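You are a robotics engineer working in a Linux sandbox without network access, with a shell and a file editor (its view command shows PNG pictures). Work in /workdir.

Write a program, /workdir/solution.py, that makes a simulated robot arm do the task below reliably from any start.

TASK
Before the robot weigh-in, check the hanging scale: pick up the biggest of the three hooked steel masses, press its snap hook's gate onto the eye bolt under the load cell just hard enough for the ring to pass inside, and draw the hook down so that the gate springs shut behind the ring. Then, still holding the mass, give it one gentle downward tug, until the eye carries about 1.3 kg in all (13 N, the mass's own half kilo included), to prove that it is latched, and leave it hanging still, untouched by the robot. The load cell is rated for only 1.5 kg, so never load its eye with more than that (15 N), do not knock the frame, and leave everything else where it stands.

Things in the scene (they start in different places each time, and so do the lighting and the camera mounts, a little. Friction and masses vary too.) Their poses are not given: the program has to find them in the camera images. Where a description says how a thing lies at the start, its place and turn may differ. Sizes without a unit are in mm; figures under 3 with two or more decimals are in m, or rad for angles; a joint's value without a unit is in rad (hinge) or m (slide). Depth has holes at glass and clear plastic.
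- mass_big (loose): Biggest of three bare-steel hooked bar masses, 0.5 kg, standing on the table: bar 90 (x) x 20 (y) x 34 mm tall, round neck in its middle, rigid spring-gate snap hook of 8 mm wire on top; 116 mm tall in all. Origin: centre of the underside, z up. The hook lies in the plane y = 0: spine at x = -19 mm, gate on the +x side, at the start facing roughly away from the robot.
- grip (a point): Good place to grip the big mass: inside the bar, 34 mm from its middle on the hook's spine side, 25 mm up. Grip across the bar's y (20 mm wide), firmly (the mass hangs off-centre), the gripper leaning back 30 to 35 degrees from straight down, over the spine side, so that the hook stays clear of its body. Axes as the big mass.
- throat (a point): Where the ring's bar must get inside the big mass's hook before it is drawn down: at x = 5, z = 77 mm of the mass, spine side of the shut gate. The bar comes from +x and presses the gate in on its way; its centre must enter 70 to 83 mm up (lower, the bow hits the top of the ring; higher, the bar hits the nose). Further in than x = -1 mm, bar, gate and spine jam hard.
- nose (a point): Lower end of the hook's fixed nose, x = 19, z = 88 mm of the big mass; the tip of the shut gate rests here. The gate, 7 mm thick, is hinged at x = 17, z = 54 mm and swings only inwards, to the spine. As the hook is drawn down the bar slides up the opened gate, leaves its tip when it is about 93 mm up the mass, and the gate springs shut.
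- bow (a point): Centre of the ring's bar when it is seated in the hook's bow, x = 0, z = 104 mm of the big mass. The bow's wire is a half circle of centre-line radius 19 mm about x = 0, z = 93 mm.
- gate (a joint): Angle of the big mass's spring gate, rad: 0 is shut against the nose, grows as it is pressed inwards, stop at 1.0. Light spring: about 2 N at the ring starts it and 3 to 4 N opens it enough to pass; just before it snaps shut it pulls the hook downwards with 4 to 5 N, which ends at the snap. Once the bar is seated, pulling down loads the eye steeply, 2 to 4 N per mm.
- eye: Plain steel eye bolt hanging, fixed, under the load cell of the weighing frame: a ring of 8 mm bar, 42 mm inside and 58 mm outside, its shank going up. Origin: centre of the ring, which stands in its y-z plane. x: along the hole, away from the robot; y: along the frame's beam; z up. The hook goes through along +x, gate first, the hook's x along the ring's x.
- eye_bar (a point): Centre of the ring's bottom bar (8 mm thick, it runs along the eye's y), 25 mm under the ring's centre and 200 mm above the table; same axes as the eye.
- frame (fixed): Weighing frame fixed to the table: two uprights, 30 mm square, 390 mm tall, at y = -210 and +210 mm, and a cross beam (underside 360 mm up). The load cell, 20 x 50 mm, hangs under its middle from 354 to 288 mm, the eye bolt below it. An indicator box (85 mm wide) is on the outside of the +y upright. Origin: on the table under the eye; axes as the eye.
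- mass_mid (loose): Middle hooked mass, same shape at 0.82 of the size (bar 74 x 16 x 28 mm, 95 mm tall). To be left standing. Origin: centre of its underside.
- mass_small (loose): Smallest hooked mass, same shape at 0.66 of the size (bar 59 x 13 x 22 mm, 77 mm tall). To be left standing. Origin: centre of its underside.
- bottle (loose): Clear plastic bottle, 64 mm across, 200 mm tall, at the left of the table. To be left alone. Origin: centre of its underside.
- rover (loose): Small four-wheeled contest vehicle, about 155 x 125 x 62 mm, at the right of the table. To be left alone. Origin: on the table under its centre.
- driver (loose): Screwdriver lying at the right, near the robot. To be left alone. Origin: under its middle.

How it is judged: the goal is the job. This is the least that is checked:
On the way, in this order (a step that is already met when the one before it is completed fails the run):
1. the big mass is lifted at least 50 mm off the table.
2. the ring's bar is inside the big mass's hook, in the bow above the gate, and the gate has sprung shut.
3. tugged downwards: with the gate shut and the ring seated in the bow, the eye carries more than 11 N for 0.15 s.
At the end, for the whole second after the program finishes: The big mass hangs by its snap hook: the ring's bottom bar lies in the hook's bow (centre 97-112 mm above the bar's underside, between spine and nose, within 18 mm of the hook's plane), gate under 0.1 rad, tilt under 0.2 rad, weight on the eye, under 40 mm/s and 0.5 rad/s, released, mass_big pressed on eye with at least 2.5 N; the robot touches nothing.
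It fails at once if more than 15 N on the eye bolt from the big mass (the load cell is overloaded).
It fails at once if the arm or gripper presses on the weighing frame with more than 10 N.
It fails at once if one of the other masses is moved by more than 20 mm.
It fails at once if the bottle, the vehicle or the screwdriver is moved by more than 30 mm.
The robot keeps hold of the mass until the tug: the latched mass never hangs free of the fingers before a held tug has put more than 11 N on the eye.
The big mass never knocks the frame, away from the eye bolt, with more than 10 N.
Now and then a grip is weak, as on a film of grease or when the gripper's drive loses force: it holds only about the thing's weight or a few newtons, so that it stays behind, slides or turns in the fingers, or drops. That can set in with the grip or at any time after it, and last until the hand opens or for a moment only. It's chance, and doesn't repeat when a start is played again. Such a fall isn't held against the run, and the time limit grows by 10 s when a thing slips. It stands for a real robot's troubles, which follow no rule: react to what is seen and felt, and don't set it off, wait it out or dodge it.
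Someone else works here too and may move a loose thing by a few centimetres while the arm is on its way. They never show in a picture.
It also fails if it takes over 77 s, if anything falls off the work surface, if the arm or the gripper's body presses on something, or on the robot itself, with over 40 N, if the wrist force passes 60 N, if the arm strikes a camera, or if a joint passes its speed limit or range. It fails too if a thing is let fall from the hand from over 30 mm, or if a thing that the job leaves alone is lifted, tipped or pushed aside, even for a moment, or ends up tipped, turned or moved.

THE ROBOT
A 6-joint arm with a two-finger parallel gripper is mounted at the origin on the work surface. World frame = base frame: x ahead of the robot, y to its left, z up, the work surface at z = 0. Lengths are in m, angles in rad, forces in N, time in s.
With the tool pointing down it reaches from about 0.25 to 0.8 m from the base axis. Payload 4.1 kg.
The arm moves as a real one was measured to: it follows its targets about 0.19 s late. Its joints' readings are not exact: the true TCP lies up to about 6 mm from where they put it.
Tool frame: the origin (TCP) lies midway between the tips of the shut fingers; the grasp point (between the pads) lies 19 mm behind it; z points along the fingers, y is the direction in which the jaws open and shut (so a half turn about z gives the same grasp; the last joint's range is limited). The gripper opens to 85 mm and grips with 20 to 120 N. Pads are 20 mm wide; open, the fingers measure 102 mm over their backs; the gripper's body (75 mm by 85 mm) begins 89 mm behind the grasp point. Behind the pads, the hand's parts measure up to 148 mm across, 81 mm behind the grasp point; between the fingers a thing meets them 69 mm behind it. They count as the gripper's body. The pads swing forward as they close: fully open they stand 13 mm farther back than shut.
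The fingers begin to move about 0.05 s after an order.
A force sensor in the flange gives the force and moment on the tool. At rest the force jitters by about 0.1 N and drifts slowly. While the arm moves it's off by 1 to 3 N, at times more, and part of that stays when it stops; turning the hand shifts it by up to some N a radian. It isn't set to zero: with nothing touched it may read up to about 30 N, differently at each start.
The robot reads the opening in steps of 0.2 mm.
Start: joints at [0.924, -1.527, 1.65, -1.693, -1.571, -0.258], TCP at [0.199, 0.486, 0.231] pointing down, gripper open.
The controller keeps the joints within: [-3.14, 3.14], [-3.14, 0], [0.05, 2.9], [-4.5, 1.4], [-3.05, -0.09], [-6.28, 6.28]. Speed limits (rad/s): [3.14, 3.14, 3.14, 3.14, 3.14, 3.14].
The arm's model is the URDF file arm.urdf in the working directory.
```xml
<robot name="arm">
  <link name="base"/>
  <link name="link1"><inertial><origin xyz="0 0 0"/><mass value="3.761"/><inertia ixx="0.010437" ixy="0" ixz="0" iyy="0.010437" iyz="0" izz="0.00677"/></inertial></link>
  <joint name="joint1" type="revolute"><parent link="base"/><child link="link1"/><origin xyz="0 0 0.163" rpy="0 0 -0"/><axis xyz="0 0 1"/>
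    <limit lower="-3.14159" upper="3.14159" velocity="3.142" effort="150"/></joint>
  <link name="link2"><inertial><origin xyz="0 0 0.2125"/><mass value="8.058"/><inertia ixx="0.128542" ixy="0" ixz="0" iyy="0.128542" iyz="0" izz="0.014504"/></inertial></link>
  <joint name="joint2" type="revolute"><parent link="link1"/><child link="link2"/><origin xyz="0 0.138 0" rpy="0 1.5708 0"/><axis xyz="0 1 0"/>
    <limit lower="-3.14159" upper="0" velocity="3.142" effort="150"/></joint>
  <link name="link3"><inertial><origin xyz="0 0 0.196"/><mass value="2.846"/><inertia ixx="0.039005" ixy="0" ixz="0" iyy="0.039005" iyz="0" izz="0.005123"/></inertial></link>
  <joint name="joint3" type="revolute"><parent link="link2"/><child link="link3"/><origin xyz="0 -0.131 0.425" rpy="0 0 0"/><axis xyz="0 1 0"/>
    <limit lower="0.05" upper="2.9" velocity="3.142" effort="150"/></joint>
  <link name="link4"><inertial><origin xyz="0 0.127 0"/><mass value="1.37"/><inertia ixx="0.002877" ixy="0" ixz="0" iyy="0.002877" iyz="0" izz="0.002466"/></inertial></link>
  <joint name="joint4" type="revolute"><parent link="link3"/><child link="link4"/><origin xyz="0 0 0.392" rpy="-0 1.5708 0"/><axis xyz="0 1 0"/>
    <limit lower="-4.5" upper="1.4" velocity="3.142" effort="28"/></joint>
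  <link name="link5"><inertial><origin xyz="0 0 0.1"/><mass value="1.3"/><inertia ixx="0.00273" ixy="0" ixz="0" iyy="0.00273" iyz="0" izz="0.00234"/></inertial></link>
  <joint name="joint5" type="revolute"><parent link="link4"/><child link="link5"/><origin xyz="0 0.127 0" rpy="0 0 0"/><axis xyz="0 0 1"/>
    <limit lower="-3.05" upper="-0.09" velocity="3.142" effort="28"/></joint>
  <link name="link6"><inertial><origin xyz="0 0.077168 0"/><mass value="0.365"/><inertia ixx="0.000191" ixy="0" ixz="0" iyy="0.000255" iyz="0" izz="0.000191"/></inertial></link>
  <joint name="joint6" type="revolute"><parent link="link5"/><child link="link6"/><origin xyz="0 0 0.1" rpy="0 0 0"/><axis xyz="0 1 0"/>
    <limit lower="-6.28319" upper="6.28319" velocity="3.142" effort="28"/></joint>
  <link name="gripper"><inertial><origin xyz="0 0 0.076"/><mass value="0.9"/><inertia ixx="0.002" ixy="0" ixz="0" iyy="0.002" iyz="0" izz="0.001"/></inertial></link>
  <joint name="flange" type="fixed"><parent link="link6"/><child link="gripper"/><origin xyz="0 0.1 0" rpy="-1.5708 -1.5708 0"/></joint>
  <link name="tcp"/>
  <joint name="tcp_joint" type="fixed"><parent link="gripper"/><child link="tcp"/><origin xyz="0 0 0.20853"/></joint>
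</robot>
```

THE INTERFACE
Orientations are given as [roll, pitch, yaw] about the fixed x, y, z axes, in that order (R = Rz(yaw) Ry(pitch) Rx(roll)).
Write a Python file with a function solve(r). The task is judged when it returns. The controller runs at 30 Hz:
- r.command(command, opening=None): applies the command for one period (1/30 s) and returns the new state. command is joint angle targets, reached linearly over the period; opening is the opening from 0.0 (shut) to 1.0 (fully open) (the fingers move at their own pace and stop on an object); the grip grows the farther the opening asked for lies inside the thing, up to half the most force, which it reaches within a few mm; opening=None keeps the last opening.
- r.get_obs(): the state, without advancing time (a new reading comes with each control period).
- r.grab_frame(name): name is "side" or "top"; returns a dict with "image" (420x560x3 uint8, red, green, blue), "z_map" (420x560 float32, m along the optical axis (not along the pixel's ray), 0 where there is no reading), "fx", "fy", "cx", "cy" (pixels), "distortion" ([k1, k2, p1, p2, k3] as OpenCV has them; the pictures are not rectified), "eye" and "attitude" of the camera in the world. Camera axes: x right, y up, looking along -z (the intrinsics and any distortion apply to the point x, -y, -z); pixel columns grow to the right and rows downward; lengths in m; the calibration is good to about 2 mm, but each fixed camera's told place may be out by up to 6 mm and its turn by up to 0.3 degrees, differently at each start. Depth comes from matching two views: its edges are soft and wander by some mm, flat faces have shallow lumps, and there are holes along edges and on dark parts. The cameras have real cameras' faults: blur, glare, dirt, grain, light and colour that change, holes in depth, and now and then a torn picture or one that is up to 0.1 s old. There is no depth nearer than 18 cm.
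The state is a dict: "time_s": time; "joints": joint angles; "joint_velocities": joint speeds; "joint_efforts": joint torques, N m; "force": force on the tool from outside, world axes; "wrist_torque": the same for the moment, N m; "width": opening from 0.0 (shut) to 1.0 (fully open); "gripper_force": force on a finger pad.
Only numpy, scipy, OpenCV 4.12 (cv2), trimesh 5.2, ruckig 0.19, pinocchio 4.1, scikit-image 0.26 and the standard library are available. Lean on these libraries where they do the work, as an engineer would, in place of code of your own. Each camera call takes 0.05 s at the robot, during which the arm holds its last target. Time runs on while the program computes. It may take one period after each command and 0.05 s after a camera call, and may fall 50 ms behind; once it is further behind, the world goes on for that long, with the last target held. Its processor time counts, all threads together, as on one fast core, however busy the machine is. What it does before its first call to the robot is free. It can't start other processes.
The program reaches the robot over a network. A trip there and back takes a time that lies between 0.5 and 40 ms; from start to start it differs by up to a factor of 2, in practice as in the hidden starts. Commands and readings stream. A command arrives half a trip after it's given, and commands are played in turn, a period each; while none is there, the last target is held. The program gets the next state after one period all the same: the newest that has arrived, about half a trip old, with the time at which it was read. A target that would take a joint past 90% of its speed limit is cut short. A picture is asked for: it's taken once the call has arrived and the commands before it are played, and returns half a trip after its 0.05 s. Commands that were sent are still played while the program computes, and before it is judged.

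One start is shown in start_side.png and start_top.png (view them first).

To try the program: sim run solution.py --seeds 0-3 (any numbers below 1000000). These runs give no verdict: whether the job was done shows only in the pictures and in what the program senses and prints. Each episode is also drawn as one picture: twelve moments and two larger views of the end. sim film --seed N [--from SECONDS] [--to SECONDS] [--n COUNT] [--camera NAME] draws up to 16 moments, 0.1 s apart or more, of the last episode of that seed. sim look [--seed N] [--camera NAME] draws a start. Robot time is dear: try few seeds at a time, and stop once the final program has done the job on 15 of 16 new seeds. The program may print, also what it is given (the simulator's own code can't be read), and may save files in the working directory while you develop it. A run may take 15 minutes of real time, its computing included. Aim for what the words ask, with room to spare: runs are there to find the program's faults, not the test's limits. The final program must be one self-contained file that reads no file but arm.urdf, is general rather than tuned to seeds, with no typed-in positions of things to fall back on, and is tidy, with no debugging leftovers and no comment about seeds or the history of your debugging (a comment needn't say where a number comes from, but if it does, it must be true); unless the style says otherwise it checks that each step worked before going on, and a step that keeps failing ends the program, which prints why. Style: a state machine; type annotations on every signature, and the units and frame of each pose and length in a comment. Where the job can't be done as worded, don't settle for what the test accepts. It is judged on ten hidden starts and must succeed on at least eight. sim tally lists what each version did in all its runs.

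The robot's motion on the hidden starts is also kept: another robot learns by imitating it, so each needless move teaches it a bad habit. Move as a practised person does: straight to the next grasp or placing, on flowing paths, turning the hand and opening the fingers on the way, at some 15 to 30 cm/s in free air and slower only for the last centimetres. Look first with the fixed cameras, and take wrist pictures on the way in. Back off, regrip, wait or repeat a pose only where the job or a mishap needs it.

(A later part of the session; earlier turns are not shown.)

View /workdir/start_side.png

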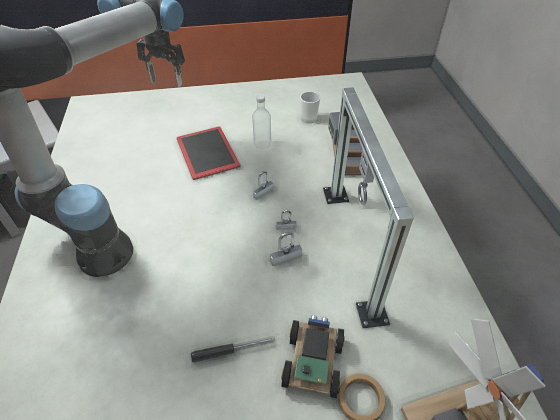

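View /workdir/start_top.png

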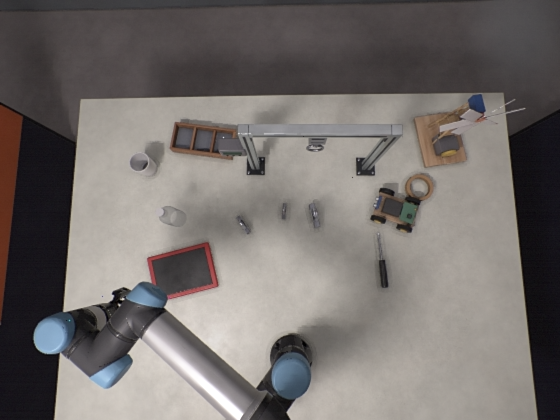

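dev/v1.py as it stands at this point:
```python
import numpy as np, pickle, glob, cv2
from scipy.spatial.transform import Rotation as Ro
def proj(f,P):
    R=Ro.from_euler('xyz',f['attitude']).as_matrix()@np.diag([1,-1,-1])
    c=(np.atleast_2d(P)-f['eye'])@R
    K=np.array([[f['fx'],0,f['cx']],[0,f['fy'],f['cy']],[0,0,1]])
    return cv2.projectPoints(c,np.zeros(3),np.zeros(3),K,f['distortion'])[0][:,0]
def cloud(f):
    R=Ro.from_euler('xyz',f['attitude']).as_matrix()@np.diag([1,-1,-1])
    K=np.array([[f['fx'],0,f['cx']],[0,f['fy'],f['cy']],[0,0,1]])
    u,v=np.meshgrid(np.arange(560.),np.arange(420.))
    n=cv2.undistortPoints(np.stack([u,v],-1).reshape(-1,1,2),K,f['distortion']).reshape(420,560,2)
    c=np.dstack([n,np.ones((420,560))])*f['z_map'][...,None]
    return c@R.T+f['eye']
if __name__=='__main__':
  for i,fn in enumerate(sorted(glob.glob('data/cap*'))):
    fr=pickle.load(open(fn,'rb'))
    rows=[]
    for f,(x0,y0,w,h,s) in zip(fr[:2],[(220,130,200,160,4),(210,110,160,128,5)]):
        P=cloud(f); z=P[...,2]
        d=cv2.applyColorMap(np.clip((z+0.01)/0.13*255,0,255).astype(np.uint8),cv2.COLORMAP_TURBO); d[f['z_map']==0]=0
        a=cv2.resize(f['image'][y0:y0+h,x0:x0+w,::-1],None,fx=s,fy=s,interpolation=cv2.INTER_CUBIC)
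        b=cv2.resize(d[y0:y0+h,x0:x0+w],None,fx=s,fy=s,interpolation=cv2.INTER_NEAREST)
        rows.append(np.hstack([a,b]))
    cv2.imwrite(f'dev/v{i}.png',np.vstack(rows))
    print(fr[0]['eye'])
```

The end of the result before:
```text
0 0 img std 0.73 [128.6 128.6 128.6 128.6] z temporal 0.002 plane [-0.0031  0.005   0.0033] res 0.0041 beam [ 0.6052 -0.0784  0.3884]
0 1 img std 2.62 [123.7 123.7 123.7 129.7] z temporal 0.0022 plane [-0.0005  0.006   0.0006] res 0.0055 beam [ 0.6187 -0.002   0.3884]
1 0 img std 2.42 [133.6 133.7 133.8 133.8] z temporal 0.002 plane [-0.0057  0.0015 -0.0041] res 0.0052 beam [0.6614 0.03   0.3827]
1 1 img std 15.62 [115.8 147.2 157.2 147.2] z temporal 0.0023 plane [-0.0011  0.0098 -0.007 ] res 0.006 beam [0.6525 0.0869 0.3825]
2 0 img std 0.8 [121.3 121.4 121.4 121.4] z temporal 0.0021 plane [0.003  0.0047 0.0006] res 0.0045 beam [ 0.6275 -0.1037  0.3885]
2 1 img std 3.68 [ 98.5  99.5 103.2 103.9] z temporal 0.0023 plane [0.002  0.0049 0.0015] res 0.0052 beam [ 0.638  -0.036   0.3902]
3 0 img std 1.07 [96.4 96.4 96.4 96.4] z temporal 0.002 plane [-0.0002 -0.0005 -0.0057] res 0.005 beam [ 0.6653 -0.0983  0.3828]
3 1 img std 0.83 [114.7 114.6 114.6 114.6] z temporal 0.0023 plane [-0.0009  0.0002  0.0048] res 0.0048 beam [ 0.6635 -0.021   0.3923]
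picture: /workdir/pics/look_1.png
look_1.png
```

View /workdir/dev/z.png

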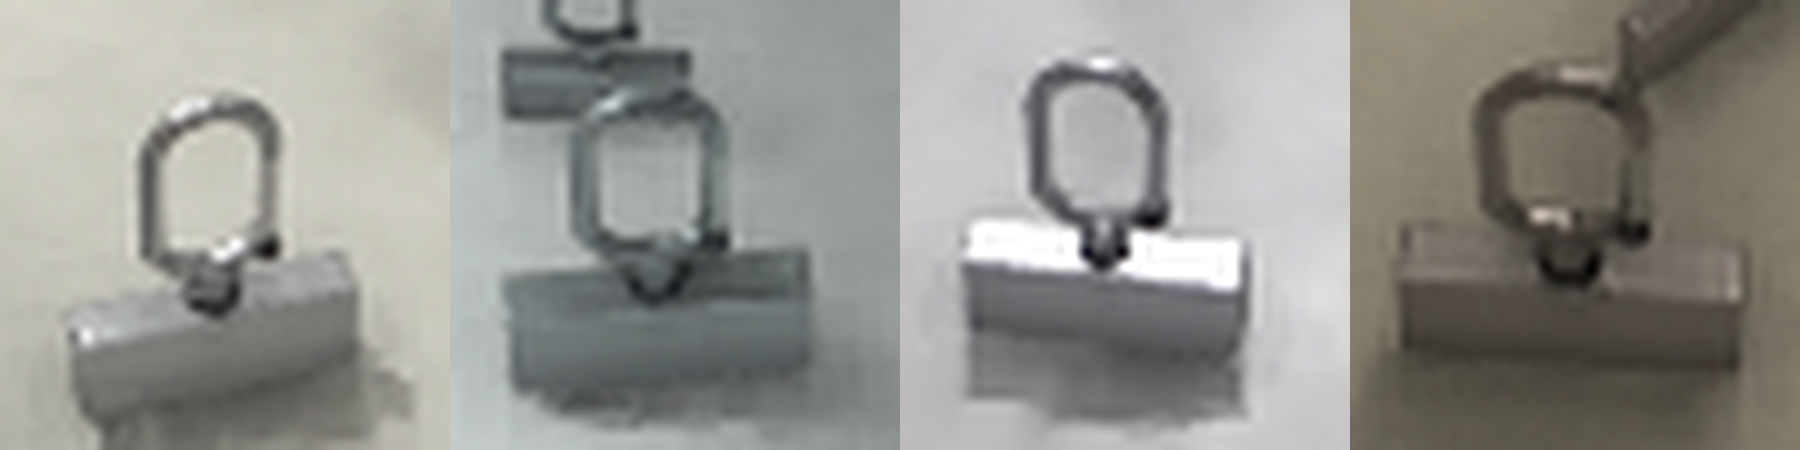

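```bash
cd /workdir; cat > dev/p_head.py <<'E'
"""Hang the biggest hooked mass on the load cell's eye, prove the latch with a tug, let go.

Units are m, rad, s and N throughout.  A pose is a 4x4 matrix; "world" is the robot's base
frame, "mass frame" and "frame axes" are those of the task's description.
"""
from __future__ import annotations

import itertools
from collections import deque
from dataclasses import dataclass
from enum import Enum, auto
from typing import Any, Callable, Iterator, Sequence

import cv2
import numpy as np
import pinocchio as pin
from scipy import ndimage
from scipy.interpolate import BSpline
from scipy.spatial.transform import Rotation, Slerp

Array = np.ndarray
cv2.setNumThreads(1)
E
cat > dev/p_vis.py <<'E'

# Lengths in m in the big mass's frame.
BAR_SIZE = np.array([0.090, 0.020, 0.034])
MASS_HEIGHT = 0.116
MASS_SCALES = (1.0, 0.82, 0.66)     # big, middle, small
# Lengths in m in the weighing frame's axes.
FRAME_HEIGHT = 0.390
EYE_BAR = np.array([0.0, 0.0, 0.200])

UP = np.array([0.0, 0.0, 1.0])


class Abort(Exception):
    """The job cannot go on; the message says why."""


def pose(position: Sequence[float] = (0, 0, 0), rpy: Sequence[float] = (0, 0, 0)) -> Array:
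    """Pose from a position (m) and roll, pitch, yaw (rad), both in the parent frame."""
    result = np.eye(4)
    result[:3, :3] = pin.rpy.rpyToMatrix(*map(float, rpy))
    result[:3, 3] = position
    return result


def moved(start: Array, shift: Sequence[float], turn: Sequence[float] = (0, 0, 0)) -> Array:
    """World pose shifted (m) and turned about its own origin (rotation vector, rad), world axes."""
    result = start.copy()
    result[:3, :3] = pin.exp3(np.asarray(turn, float)) @ start[:3, :3]
    result[:3, 3] += shift
    return result


def transform(frame: Array, points: Array) -> Array:
    """Points (m) given in the posed frame, in that frame's parent."""
    return points @ frame[:3, :3].T + frame[:3, 3]


def difference(a: Array, b: Array) -> Array:
    """Shift (m) and turn (rad) that take pose b to pose a, in their parent's axes."""
    return np.r_[a[:3, 3] - b[:3, 3], pin.log3(a[:3, :3] @ b[:3, :3].T)]


def heading(frame: Array) -> float:
    """Yaw (rad, world) of a world pose's x axis."""
    return float(np.arctan2(frame[1, 0], frame[0, 0]))


# ---------------------------------------------------------------------------------- shapes

class Shape:
    """Outline samples of a rigid thing made of boxes and round wires (m, the thing's frame)."""

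    def __init__(self) -> None:
        self.points = np.empty((0, 3))
        self.tangents = np.empty((0, 3))
        self.faces = np.empty((0, 2, 3))    # normals of the faces at a box's edge; zero for wire
        self.offsets = np.empty(0)          # signed wire radius; zero for a box's edge
        self.boxes: list[tuple[Array, Array]] = []

    def _add(self, points: Array, tangents: Array, faces: Array, offset: float) -> None:
        count = len(points)
        self.points = np.vstack([self.points, points])
        self.tangents = np.vstack([self.tangents, np.broadcast_to(tangents, (count, 3))])
        self.faces = np.vstack([self.faces, np.broadcast_to(faces, (count, 2, 3))])
        self.offsets = np.r_[self.offsets, np.full(count, offset)]

    def box(self, centre: Sequence[float], size: Sequence[float], spacing: float,
            axes: Sequence[int] = (0, 1, 2)) -> None:
        """Add a box, with samples every `spacing` on its edges along `axes`."""
        middle, half, unit = np.array(centre), np.array(size) / 2, np.eye(3)
        self.boxes.append((middle - half, middle + half))
        for axis, sign_a, sign_b in itertools.product(axes, (-1, 1), (-1, 1)):
            faces = np.array([sign_a * unit[(axis + 1) % 3], sign_b * unit[(axis + 2) % 3]])
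            count = max(1, round(size[axis] / spacing))
            along = ((np.arange(count) + 0.5) / count - 0.5) * size[axis]
            self._add(middle + faces.sum(0) * half + np.outer(along, unit[axis]), unit[axis],
                      faces, 0.0)

    def wire(self, centre_line: Array, radius: float) -> None:
        """Add both outlines of a round wire, sampled at the points of its centre line."""
        tangents = np.gradient(centre_line, axis=0)
        tangents /= np.linalg.norm(tangents, axis=1, keepdims=True)
        for side in (-1, 1):
            self._add(centre_line, tangents, np.zeros((2, 3)), side * radius)

    def visible(self, eye: Array) -> Array:
        """Which samples the thing itself does not hide from `eye` (m, the thing's frame)."""
        sight = eye - self.points
        sight /= np.linalg.norm(sight, axis=1, keepdims=True)
        seen = (np.einsum("nij,nj->ni", self.faces, sight).max(1) > 0.05) | (self.offsets != 0)
        seen &= np.abs(np.sum(sight * self.tangents, 1)) < 0.97
        for low, high in self.boxes:
            a, b = (low + 5e-4 - self.points) / sight, (high - 5e-4 - self.points) / sight
            enter, leave = np.minimum(a, b).max(1), np.maximum(a, b).min(1)
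            seen &= (enter > leave) | (leave < 0)
        return seen


def mass_shape(scale: float) -> Shape:
    """A hooked mass of the given size relative to the big one."""
    shape = Shape()
    shape.box(scale * BAR_SIZE * UP / 2, scale * BAR_SIZE, 0.004 * scale)
    arc = np.linspace(0.1, np.pi - 0.1, 14)
    bow = np.c_[0.019 * np.cos(arc), 0 * arc, 0.093 + 0.019 * np.sin(arc)]
    spine = np.linspace([-0.019, 0, 0.062], [-0.019, 0, 0.091], 9)
    gate = np.linspace([0.0175, 0, 0.063], [0.019, 0, 0.089], 8)
    for line, radius in ((bow, 0.004), (spine, 0.004), (gate, 0.0035)):
        shape.wire(scale * line, scale * radius)
    return shape


def frame_shape() -> Shape:
    """The weighing frame with its foot plates, load cell and eye."""
    shape = Shape()
    shape.box((0, 0, 0.375), (0.030, 0.450, 0.030), 0.008)
    for y in (-0.210, 0.210):
        shape.box((0, y, 0.185), (0.030, 0.030, 0.350), 0.010, axes=(2,))
        shape.box((0, y, FOOT_SIZE[2] / 2), FOOT_SIZE, 0.006, axes=(0, 1))
    shape.box((0, 0, 0.321), (0.020, 0.050, 0.066), 0.008)
    arc = np.linspace(0.6, 2 * np.pi - 0.6, 24)
    shape.wire(EYE_BAR + 0.025 * np.c_[0 * arc, np.sin(arc), 1 + np.cos(arc)], 0.004)
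    return shape


FOOT_SIZE = (0.070, 0.070, 0.008)   # m, frame axes; measured in the pictures
FRAME = frame_shape()
MASSES = [mass_shape(scale) for scale in MASS_SCALES]


# ---------------------------------------------------------------------------------- vision

class Camera:
    """A fixed camera; its world pose has OpenCV's axes and is refined against the scene."""

    def __init__(self, shot: dict[str, Any]) -> None:
        self.told = pose(shot["eye"], shot["attitude"]) @ np.diag([1.0, -1.0, -1.0, 1.0])
        self.pose = self.told.copy()
        self.focal = np.array([shot["fx"], shot["fy"]])
        self.centre = np.array([shot["cx"], shot["cy"]])
        self.distortion = np.asarray(shot["distortion"], float)
        matrix = np.array([[shot["fx"], 0, shot["cx"]], [0, shot["fy"], shot["cy"]], [0, 0, 1]])
        size = shot["z_map"].shape[::-1]
        ideal, _ = cv2.initInverseRectificationMap(matrix, self.distortion, np.eye(3), np.eye(3),
                                                   size, cv2.CV_32FC2)
        self.rays = np.dstack([ideal, np.ones(size[::-1], np.float32)])

    def project(self, points: Array) -> tuple[Array, Array]:
        """Pixels and depths (m along the optical axis) of world points (m)."""
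        local = (points - self.pose[:3, 3]) @ self.pose[:3, :3]
        x, y = local[..., 0] / local[..., 2], local[..., 1] / local[..., 2]
        k1, k2, p1, p2, k3 = self.distortion
        r2 = x * x + y * y
        radial = 1 + r2 * (k1 + r2 * (k2 + r2 * k3))
        bent = np.stack([x * radial + 2 * p1 * x * y + p2 * (r2 + 2 * x * x),
                         y * radial + 2 * p2 * x * y + p1 * (r2 + 2 * y * y)], -1)
        return bent * self.focal + self.centre, local[..., 2]


@dataclass
class Outline:
    """The visible samples of a posed shape in one picture."""
    points: Array       # m, world
    pixels: Array
    normals: Array      # unit vectors in the picture, across the outline
    slopes: Array       # pixels moved along the normal per m that the point moves, world axes


class View:
    """One picture of one camera."""

    def __init__(self, camera: Camera, shot: dict[str, Any]) -> None:
        self.camera = camera
        self.depth = shot["z_map"]
        self.brightness = cv2.log(cv2.cvtColor(shot["image"].astype(np.float32),
                                               cv2.COLOR_RGB2GRAY) + 30.0)
        self.nearest = cv2.erode(np.where(self.depth > 0, self.depth, np.float32(9)),
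                                 np.ones((3, 3), np.uint8))

    def cloud(self) -> Array:
        """World point (m) of every pixel; holes in the depth give the camera's own place."""
        return cv2.transform(self.camera.rays * self.depth[..., None], self.camera.pose[:3])

    def outline(self, shape: Shape, where: Array) -> Outline:
        """The shape's samples, at the world pose `where`, that nothing nearer covers."""
        camera = self.camera
        seen = shape.visible(transform(np.linalg.inv(where), camera.pose[:3, 3]))
        points = transform(where, shape.points[seen])
        pixels, depth = camera.project(points)
        steps = np.stack([camera.project(points + 1e-3 * axis)[0] - pixels
                          for axis in np.eye(3)], -1) / 1e-3
        along = np.einsum("nij,nj->ni", steps, shape.tangents[seen] @ where[:3, :3].T)
        normals = along[:, ::-1] * (1, -1) / np.linalg.norm(along, axis=1, keepdims=True)
        slopes = np.einsum("ni,nij->nj", normals, steps)
        pixels += normals * (shape.offsets[seen] * np.linalg.norm(slopes, axis=1))[:, None]
        inside = np.clip(np.rint(pixels), 3, np.array(self.depth.shape[::-1]) - 4).astype(int)
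        free = ((np.abs(inside - pixels).max(1) < 1)
                & (self.nearest[inside[:, 1], inside[:, 0]] > depth - 0.05))
        return Outline(points[free], pixels[free], normals[free], slopes[free])

    def contrast(self, pixels: Array, normals: Array) -> Array:
        """Step in log brightness across each pixel (n x k x 2) along its normal (n x 2)."""
        if not len(pixels):
            return np.zeros(pixels.shape[:2])
        ahead, behind = (cv2.remap(self.brightness, (pixels + s * normals[:, None]).astype("f4"),
                                   None, cv2.INTER_CUBIC) for s in (0.6, -0.6))
        return np.abs(ahead - behind)

    def edges(self, outline: Outline, reach: float) -> tuple[Array, Array]:
        """Offset (pixels along the normal) and weight of the picture's edge near each sample."""
        offsets = np.arange(-reach, reach + 0.01, 0.125)
        profile = self.contrast(outline.pixels[:, None] + offsets[:, None]
                                * outline.normals[:, None], outline.normals)
        inner = profile[:, 1:-1]
        peaks = np.where((inner >= profile[:, :-2]) & (inner > profile[:, 2:]), edginess(inner), 0)
        best = np.argmax(peaks * np.exp(-(offsets[1:-1] / reach) ** 2), 1)
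        return offsets[1:-1][best], peaks[np.arange(len(best)), best]


def edginess(contrast: Array) -> Array:
    """How surely (0 to 1) a step in log brightness is an edge and not grain."""
    return contrast ** 2 / (contrast ** 2 + 0.07 ** 2)


def search(views: Sequence[View], shape: Shape, guess: Array, moves: Array) -> Array:
    """The world pose, of `guess` after each of `moves` (shift, turn), that lies best on edges."""
    score = np.zeros(len(moves))
    for view in views:
        outline = view.outline(shape, guess)
        arms = outline.points - guess[:3, 3]
        origin = view.camera.project(outline.points)[0]
        shifts = np.concatenate([np.broadcast_to(np.eye(3)[:, None], (3, len(arms), 3)),
                                 np.cross(np.eye(3)[:, None], arms)])
        flow = (view.camera.project(outline.points + 1e-3 * shifts)[0] - origin) / 1e-3
        pixels = outline.pixels[:, None] + moves @ flow.transpose(1, 0, 2)
        score += edginess(view.contrast(pixels, outline.normals)).sum(0)
    best = moves[np.argmax(score)]
    return moved(guess, best[:3], best[3:])


def level_moves(reach: float, step: float, turn: float, turn_step: float) -> Array:
    """A grid of shifts along the table (m) and turns about the vertical (rad), world axes."""
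    shifts = np.arange(-reach, reach + 1e-9, step)
    turns = np.arange(-turn, turn + 1e-9, turn_step)
    return np.array([(x, y, 0, 0, 0, a) for x in shifts for y in shifts for a in turns])


@dataclass
class Body:
    """A shape whose world pose is being fitted."""
    shape: Shape
    pose: Array
    slack: Array        # expected error of `pose`: shift (m) and turn (rad), world axes
    match: float = 0.0  # share of its visible outline that lies on edges, after the fit
    samples: int = 0    # size of its visible outline, after the fit


ON_TABLE = np.array([0.02, 0.02, 1e-5, 1e-5, 1e-5, 0.3])        # slack of a thing that rests
CAMERA_SLACK = np.array([0.003] * 3 + [0.0025] * 3)             # of a camera's told pose
EDGE_NOISE = 1.0                                                # pixels


def fit(views: Sequence[View], bodies: Sequence[Body], calibrate: bool = False) -> None:
    """Pull the bodies, and on request the cameras too, onto the pictures' edges."""
    cameras = [view.camera for view in views] if calibrate else []
    things = [*bodies, *cameras]
    priors = [body.pose.copy() for body in bodies] + [camera.told for camera in cameras]
    stiffness = np.concatenate([b.slack for b in bodies] + [CAMERA_SLACK] * len(cameras)) ** -2.0
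    for reach in (2.0, 2.0, 1.5, 1.5, 1.25, 1.25):
        hessian = np.diag(stiffness)
        pull = stiffness * np.concatenate([difference(p, t.pose) for p, t in zip(priors, things)])
        for i, body in enumerate(bodies):
            agreement = []
            for j, view in enumerate(views):
                outline = view.outline(body.shape, body.pose)
                offset, weight = view.edges(outline, reach)
                weight = weight / (1 + (offset / (0.4 * reach)) ** 2)
                rows = np.zeros((len(offset), len(things), 6))
                for k, sign in ((i, 1), (len(bodies) + j, -1))[:1 + calibrate]:
                    arms = outline.points - things[k].pose[:3, 3]
                    rows[:, k] = sign * np.c_[outline.slopes, np.cross(arms, outline.slopes)]
                rows = rows.reshape(len(offset), len(pull))
                hessian += rows.T @ (rows * weight[:, None]) / EDGE_NOISE ** 2
                pull += rows.T @ (weight * offset) / EDGE_NOISE ** 2
                agreement.extend(weight)
            body.samples = len(agreement)
            body.match = sum(agreement) / max(body.samples, 1)
        for thing, step in zip(things, np.linalg.solve(hessian, pull).reshape(-1, 6)):
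            thing.pose = moved(thing.pose, step[:3], step[3:])


def level(view: View) -> None:
    """Tilt and raise the camera until the table in its depth picture lies at z = 0."""
    points = view.cloud()[::4, ::4].reshape(-1, 3).astype(float)
    points = points[np.hypot(points[:, 0], points[:, 1]) < ARM_REACH]
    height = points[:, 2]
    for band in (0.025, 0.012):
        table = points[np.abs(height) < band]
        middle = table.mean(0)
        slope = np.linalg.lstsq(table[:, :2] - middle[:2], table[:, 2] - middle[2], rcond=None)[0]
        height = points[:, 2] - middle[2] - (points[:, :2] - middle[:2]) @ slope
    view.camera.pose = (pose(middle * (1, 1, 0), (-slope[1], slope[0], 0)) @ pose(-middle)
                        @ view.camera.pose)


ARM_REACH = 0.8     # m from the base axis


@dataclass
class Blob:
    """A patch of the top picture that stands out in height."""
    pose: Array         # world; on the table under its middle, x along it and away from the robot
    length: float       # m
    width: float        # m
    height: float       # m
    bulk: float         # sum of its pixels' heights, m


def blobs(cloud: Array, mask: Array) -> Iterator[Blob]:
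    """The connected patches of `mask`, measured in the world points (m) of `cloud`."""
    labels, _ = ndimage.label(mask, np.ones((3, 3)))
    for label, window in enumerate(ndimage.find_objects(labels), 1):
        points = cloud[window][labels[window] == label].astype(float)
        points = points[points[:, 2] < 1.0]
        if len(points) < 12:
            continue
        flat = points[:, :2]
        along = np.linalg.eigh(np.cov(flat.T))[1][:, 1]
        along *= np.sign(along @ flat.mean(0))
        axes = np.array([along, (-along[1], along[0])])
        low, high = np.percentile(flat @ axes.T, (1, 99), axis=0)
        where = pose((*(low + high) / 2 @ axes, 0), (0, 0, np.arctan2(along[1], along[0])))
        yield Blob(where, *(high - low), points[:, 2].max(), points[:, 2].sum())


def find_frame(side: View, top: View) -> Body | None:
    """Find the weighing frame, and bring both cameras into agreement on it."""
    for view in (side, top):
        level(view)
    cloud = top.cloud()
    beams = [blob for blob in blobs(cloud, np.abs(cloud[..., 2] - FRAME_HEIGHT) < 0.015)
             if 0.40 < blob.length < 0.50 and blob.width < 0.05]
    if not beams:
        return None
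    guess = min(beams, key=lambda blob: blob.width).pose @ pose(rpy=(0, 0, np.pi / 2))
    if guess[:2, 0] @ guess[:2, 3] < 0:
        guess = guess @ pose(rpy=(0, 0, np.pi))
    from_top = search([top], FRAME, guess, level_moves(0.010, 0.002, 0.015, 0.0075))
    from_side = search([side], FRAME, from_top, level_moves(0.020, 0.002, 0.0, 1.0))
    side.camera.pose = from_top @ np.linalg.inv(from_side) @ side.camera.pose
    frame = Body(FRAME, from_top, ON_TABLE)
    fit([side, top], [frame], calibrate=True)
    return frame


def mass_blobs(top: View) -> list[Blob]:
    """Free-standing patches within reach that are about the size of a hooked mass."""
    cloud = top.cloud()
    solid = top.depth > 0
    raised = cv2.blur(np.where(solid, cloud[..., 2], np.float32(0.02)), (3, 3)) > 0.014
    return [blob for blob in blobs(cloud, raised)
            if 0.03 < blob.length < 0.125 and blob.width < 0.07
            and 0.03 < blob.height < MASS_HEIGHT + 0.02
            and np.hypot(*blob.pose[:2, 3]) < ARM_REACH]


def fit_resting(views: Sequence[View], shape: Shape, guess: Array) -> Body:
    """Fit a mass that rests on the table within about 15 mm of the world pose `guess`."""
    guess = search(views, shape, guess, level_moves(0.015, 0.003, 0.24, 0.08))
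    guess = search(views, shape, guess, level_moves(0.003, 0.0015, 0.12, 0.04))
    body = Body(shape, guess, ON_TABLE)
    fit(views, [body])
    return body
E
cat > dev/t1.py <<'E'
import sys,time,pickle,glob; 
exec(open('dev/p_head.py').read()+open('dev/p_vis.py').read())
np.set_printoptions(precision=4,suppress=True,linewidth=160)
def draw(view,img,bodies,centre,half,s):
    c=view.camera.project(np.array(centre))[0].astype(int); x0,y0=c[0]-half,c[1]-half
    im=cv2.warpAffine(img[...,::-1].copy(),np.array([[s,0,-x0*s],[0,s,-y0*s]],float),(2*half*s,2*half*s),flags=cv2.INTER_CUBIC)
    for b in bodies:
        for p in view.outline(b.shape,b.pose).pixels:
            cv2.circle(im,tuple(np.rint((p-(x0,y0))*s).astype(int)),1,(0,0,255),-1)
    return im
if __name__=='__main__':
 for i,fn in enumerate(sorted(glob.glob('data/cap*'))):
    fr=pickle.load(open(fn,'rb'))
    for k in (0,2,4):
        t=time.process_time()
        vs=[View(Camera(f),f) for f in fr[k:k+2]]; t1=time.process_time()
        F=find_frame(*vs); t2=time.process_time()
        bl=mass_blobs(vs[1]); t3=time.process_time()
        print(i,k,'frame',F.pose[:2,3],round(heading(F.pose),4),round(F.match,2),[difference(v.camera.pose,v.camera.told)*1e3 for v in vs],np.diff([t,t1,t2,t3]))
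        bs=[]
        for b in bl:
            t=time.process_time()
            r=[fit_resting(vs,m,b.pose) for m in MASSES]
            best=max(r,key=lambda b:b.match); bs.append(best)
            print('   ',b.pose[:2,3],np.array([heading(b.pose),b.length,b.width,b.height,b.bulk]),np.array([x.match for x in r]),best.pose[:2,3],round(heading(best.pose),3),round(time.process_time()-t,3))
    c=F.pose[:3,3]+[-.05,0,.15]
    cv2.imwrite(f'dev/v{i}.png',np.hstack([draw(vs[0],fr[k]['image'],[F]+bs,c,125,4),draw(vs[1],fr[k+1]['image'],[F]+bs,c,100,5)]))
E
OMP_NUM_THREADS=1 python3 dev/t1.py
```

```text
0 0 frame [ 0.6199 -0.0064] -0.1238 0.59 [array([ 1.8491,  0.5227,  2.3224, -1.7244, -2.4858, -1.0088]), array([-1.7821, -0.5059,  1.4423, -0.5707,  0.3262, -0.0204])] [0.0978 0.0828 0.0125]
    [0.5084 0.1766] [0.2069 0.0873 0.0379 0.0873 6.4205] [0.5376 0.4064 0.3538] [0.5061 0.1716] 0.171 0.068
    [0.4739 0.0492] [-0.8046  0.0647  0.026   0.0665  3.3322] [0.3076 0.5016 0.4382] [0.4694 0.0466] -0.731 0.067
    [ 0.4788 -0.2003] [-0.5292  0.0387  0.0167  0.0458  1.226 ] [0.2766 0.3719 0.5494] [ 0.479  -0.1969] -0.426 0.074
0 2 frame [ 0.6198 -0.006 ] -0.1241 0.59 [array([ 1.5439,  0.3837,  1.8797, -1.2771, -2.4166, -1.2426]), array([-1.5046, -0.3645,  1.8387, -0.4495,  0.5819,  0.3852])] [0.0868 0.0718 0.0098]
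    [0.5075 0.1776] [0.1847 0.0874 0.0362 0.0899 6.3001] [0.5262 0.3994 0.3656] [0.5059 0.1719] 0.165 0.068
    [0.4699 0.0497] [-0.8606  0.07    0.0249  0.0694  3.4359] [0.3094 0.4911 0.4442] [0.4692 0.0469] -0.737 0.066
    [ 0.4778 -0.1993] [-0.4927  0.0386  0.0187  0.0462  1.1318] [0.2627 0.3593 0.5273] [ 0.4788 -0.1976] -0.343 0.072
0 4 frame [ 0.6199 -0.0063] -0.1238 0.59 [array([ 1.6845,  0.5552,  2.3855, -1.7564, -2.5039, -1.1326]), array([-1.6391, -0.5309,  1.5472, -0.5287,  0.4019,  0.194 ])] [0.0809 0.068  0.0104]
    [0.5084 0.1748] [0.2573 0.0869 0.0356 0.0908 7.1622] [0.5267 0.4074 0.3446] [0.5061 0.1717] 0.163 0.074
    [0.4718 0.0491] [-0.7898  0.0682  0.0283  0.0581  2.6669] [0.2988 0.4979 0.4253] [0.4693 0.0467] -0.737 0.073
    [ 0.479  -0.1935] [-0.3997  0.0405  0.0113  0.0454  0.8817] [0.2617 0.3684 0.5451] [ 0.4789 -0.1966] -0.423 0.076
    [ 0.3367 -0.3472] [0.0313 0.0848 0.0301 0.0312 3.2667] [0.2993 0.436  0.4067] [ 0.3496 -0.3444] 0.069 0.081
1 0 frame [0.6581 0.0879] 0.1305 0.57 [array([-1.686 ,  2.2974,  4.855 ,  0.6891, -1.5444,  1.8516]), array([ 1.6557, -2.1141,  2.1689, -3.3991, -1.4947, -0.9877])] [0.0806 0.0702 0.0095]
    [ 0.4991 -0.1403] [-0.2116  0.0652  0.0213  0.0562  2.2772] [0.3197 0.5982 0.4524] [ 0.4977 -0.1384] -0.074 0.071
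    [0.4824 0.0494] [-0.0947  0.0832  0.0227  0.0782  4.1542] [0.6328 0.4228 0.3629] [0.4806 0.0498] -0.077 0.068
    [0.4799 0.1564] [-0.3562  0.0338  0.0134  0.0382  0.8686] [0.2746 0.3799 0.6656] [0.4768 0.1545] -0.228 0.07
1 2 frame [0.658  0.0878] 0.1305 0.57 [array([-1.7331,  2.4691,  4.7205,  0.6358, -1.5334,  1.808 ]), array([ 1.7068, -2.2788,  2.1615, -3.3686, -1.3996, -0.9245])] [0.0796 0.0721 0.0113]
    [ 0.5025 -0.1406] [-0.1692  0.0655  0.0226  0.0611  2.3752] [0.3192 0.6048 0.4532] [ 0.4976 -0.1385] -0.074 0.071
    [0.4842 0.05  ] [-0.0277  0.0869  0.0233  0.0637  3.3064] [0.6265 0.4118 0.3852] [0.4805 0.0497] -0.076 0.064
    [0.479  0.1526] [-0.3536  0.0365  0.0092  0.039   0.7102] [0.2689 0.3899 0.658 ] [0.4768 0.1545] -0.226 0.071
1 4 frame [0.658  0.0879] 0.1303 0.57 [array([-1.7659,  2.4707,  4.7028,  0.6832, -1.4671,  1.8163]), array([ 1.7418, -2.3041,  2.1253, -3.2548, -1.2934, -0.9205])] [0.0819 0.074  0.0091]
    [ 0.5007 -0.1397] [-0.1054  0.0617  0.0222  0.0581  2.7554] [0.3258 0.604  0.4565] [ 0.4975 -0.1384] -0.077 0.069
    [0.4828 0.0525] [-0.0751  0.0835  0.023   0.0768  4.267 ] [0.6362 0.4086 0.3676] [0.4804 0.0497] -0.076 0.063
    [0.4821 0.1565] [-0.2608  0.0348  0.0131  0.0385  0.5096] [0.2439 0.3851 0.673 ] [0.4767 0.1546] -0.226 0.07
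2 0 frame [ 0.6413 -0.0348] -0.1816 0.62 [array([ 0.6002, -1.9927,  1.2789, -0.012 ,  2.4235, -1.5632]), array([-0.5333,  1.9398, -0.1302,  0.4508,  1.3937,  1.2887])] [0.0841 0.072  0.01  ]
    [0.4935 0.2095] [-0.2219  0.0842  0.0439  0.0862  8.6145] [0.6338 0.4009 0.3965] [0.4932 0.2021] -0.337 0.07
    [ 0.4952 -0.0162] [-0.098   0.0485  0.0177  0.0472  1.1111] [0.2358 0.3441 0.6887] [ 0.4927 -0.0188] -0.23 0.066
    [ 0.4853 -0.1141] [-0.3022  0.0733  0.0254  0.0635  2.9466] [0.4008 0.6344 0.4426] [ 0.4872 -0.1135] -0.298 0.071
2 2 frame [ 0.6412 -0.0347] -0.1814 0.63 [array([ 0.5201, -2.0463,  1.2041,  0.1326,  2.4592, -1.4749]), array([-0.4412,  1.9607, -0.5764,  0.4957,  1.4209,  1.241 ])] [0.0817 0.0707 0.0102]
    [0.4941 0.2086] [-0.3004  0.0869  0.0406  0.0891  8.5588] [0.6413 0.4203 0.3925] [0.493  0.2024] -0.326 0.07
    [ 0.4872 -0.1133] [-0.2057  0.0704  0.0219  0.0623  3.1169] [0.3951 0.6246 0.4233] [ 0.487  -0.1134] -0.293 0.071
    [ 0.4944 -0.0189] [0.0125 0.0446 0.0154 0.0406 1.0518] [0.2503 0.3267 0.682 ] [ 0.4925 -0.0187] -0.229 0.064
    [ 0.3522 -0.3485] [0.668  0.0885 0.0275 0.0308 3.478 ] [0.3109 0.4543 0.4447] [ 0.3439 -0.3572] 0.612 0.086
2 4 frame [ 0.6408 -0.0357] -0.1818 0.6 [array([ 0.6647, -1.5136,  0.4561,  0.0223,  2.5007, -1.463 ]), array([-0.6146,  1.4623,  0.2495,  0.1619,  1.7513,  1.1375])] [0.0818 0.0714 0.0103]
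    [0.4935 0.2076] [-0.2966  0.0853  0.0386  0.0822  6.7548] [0.6298 0.3941 0.4045] [0.493  0.2018] -0.323 0.072
    [ 0.4948 -0.0196] [0.0102 0.0424 0.0156 0.0472 1.0298] [0.2626 0.3478 0.6775] [ 0.4925 -0.0191] -0.232 0.075
    [ 0.4851 -0.115 ] [-0.3311  0.0693  0.0284  0.0634  3.2699] [0.3945 0.6297 0.4351] [ 0.487  -0.1137] -0.295 0.073
    [ 0.351  -0.3493] [0.6938 0.0882 0.0283 0.0313 3.4174] [0.3188 0.488  0.4494] [ 0.3426 -0.3584] 0.613 0.087
3 0 frame [ 0.6704 -0.0239] 0.0255 0.6 [array([-0.1334, -1.8611,  2.7661,  3.2807, -0.6002,  0.2381]), array([ 0.0627,  1.758 ,  0.3811,  3.4009, -0.9805, -0.1656])] [0.0957 0.0895 0.0133]
    [0.5126 0.1303] [0.1664 0.0733 0.0265 0.0673 3.2775] [0.3538 0.6171 0.4671] [0.5132 0.1306] 0.136 0.086
    [ 0.4977 -0.0344] [0.9643 0.0547 0.0276 0.0537 2.2915] [0.3022 0.4089 0.6381] [ 0.492  -0.0325] 0.624 0.095
    [ 0.4411 -0.1298] [-0.2524  0.0936  0.0312  0.0921  6.6269] [0.6233 0.4746 0.3819] [ 0.44   -0.1285] -0.242 0.08
    [ 0.3366 -0.3198] [0.4277 0.1008 0.0296 0.0334 4.3723] [0.3233 0.4643 0.4075] [ 0.3261 -0.3247] 0.425 0.111
3 2 frame [ 0.6704 -0.024 ] 0.0256 0.6 [array([-0.1563, -1.7784,  2.5854,  3.2829, -0.678 ,  0.2633]), array([ 0.0826,  1.6634,  0.5483,  3.402 , -0.887 , -0.1821])] [0.1091 0.0831 0.0129]
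    [0.5123 0.1314] [0.1422 0.0727 0.0293 0.0622 3.4971] [0.3751 0.6253 0.4766] [0.5132 0.1305] 0.127 0.085
    [ 0.4963 -0.036 ] [0.7716 0.0513 0.0252 0.051  1.9942] [0.2965 0.402  0.6192] [ 0.4919 -0.0325] 0.621 0.09
    [ 0.4374 -0.1324] [-0.287   0.0951  0.0337  0.0795  5.9499] [0.6177 0.4744 0.3928] [ 0.44   -0.1285] -0.241 0.079
    [ 0.3378 -0.322 ] [0.426  0.0995 0.0284 0.035  4.3152] [0.3067 0.4745 0.4244] [ 0.3258 -0.325 ] 0.432 0.107
3 4 frame [ 0.6703 -0.0239] 0.0252 0.6 [array([-0.1123, -1.8271,  2.7431,  3.291 , -0.5412,  0.3354]), array([ 0.0463,  1.6995,  0.2843,  3.5141, -0.9762, -0.2801])] [0.0949 0.0846 0.0127]
    [0.5125 0.1337] [0.2491 0.0717 0.0249 0.0646 2.9764] [0.3559 0.6122 0.4392] [0.5131 0.1307] 0.136 0.075
    [ 0.494  -0.0354] [0.7066 0.0539 0.0241 0.0457 2.0806] [0.2988 0.4037 0.6261] [ 0.4918 -0.0324] 0.621 0.077
    [ 0.4372 -0.1301] [-0.267   0.0912  0.0331  0.0917  7.3171] [0.6159 0.4647 0.3332] [ 0.4399 -0.1283] -0.24 0.072
    [ 0.3395 -0.3197] [0.3837 0.1003 0.0298 0.0346 4.3638] [0.3185 0.4821 0.4355] [ 0.3261 -0.3246] 0.429 0.084
```

View /workdir/dev/v0.png

View /workdir/dev/v3.png

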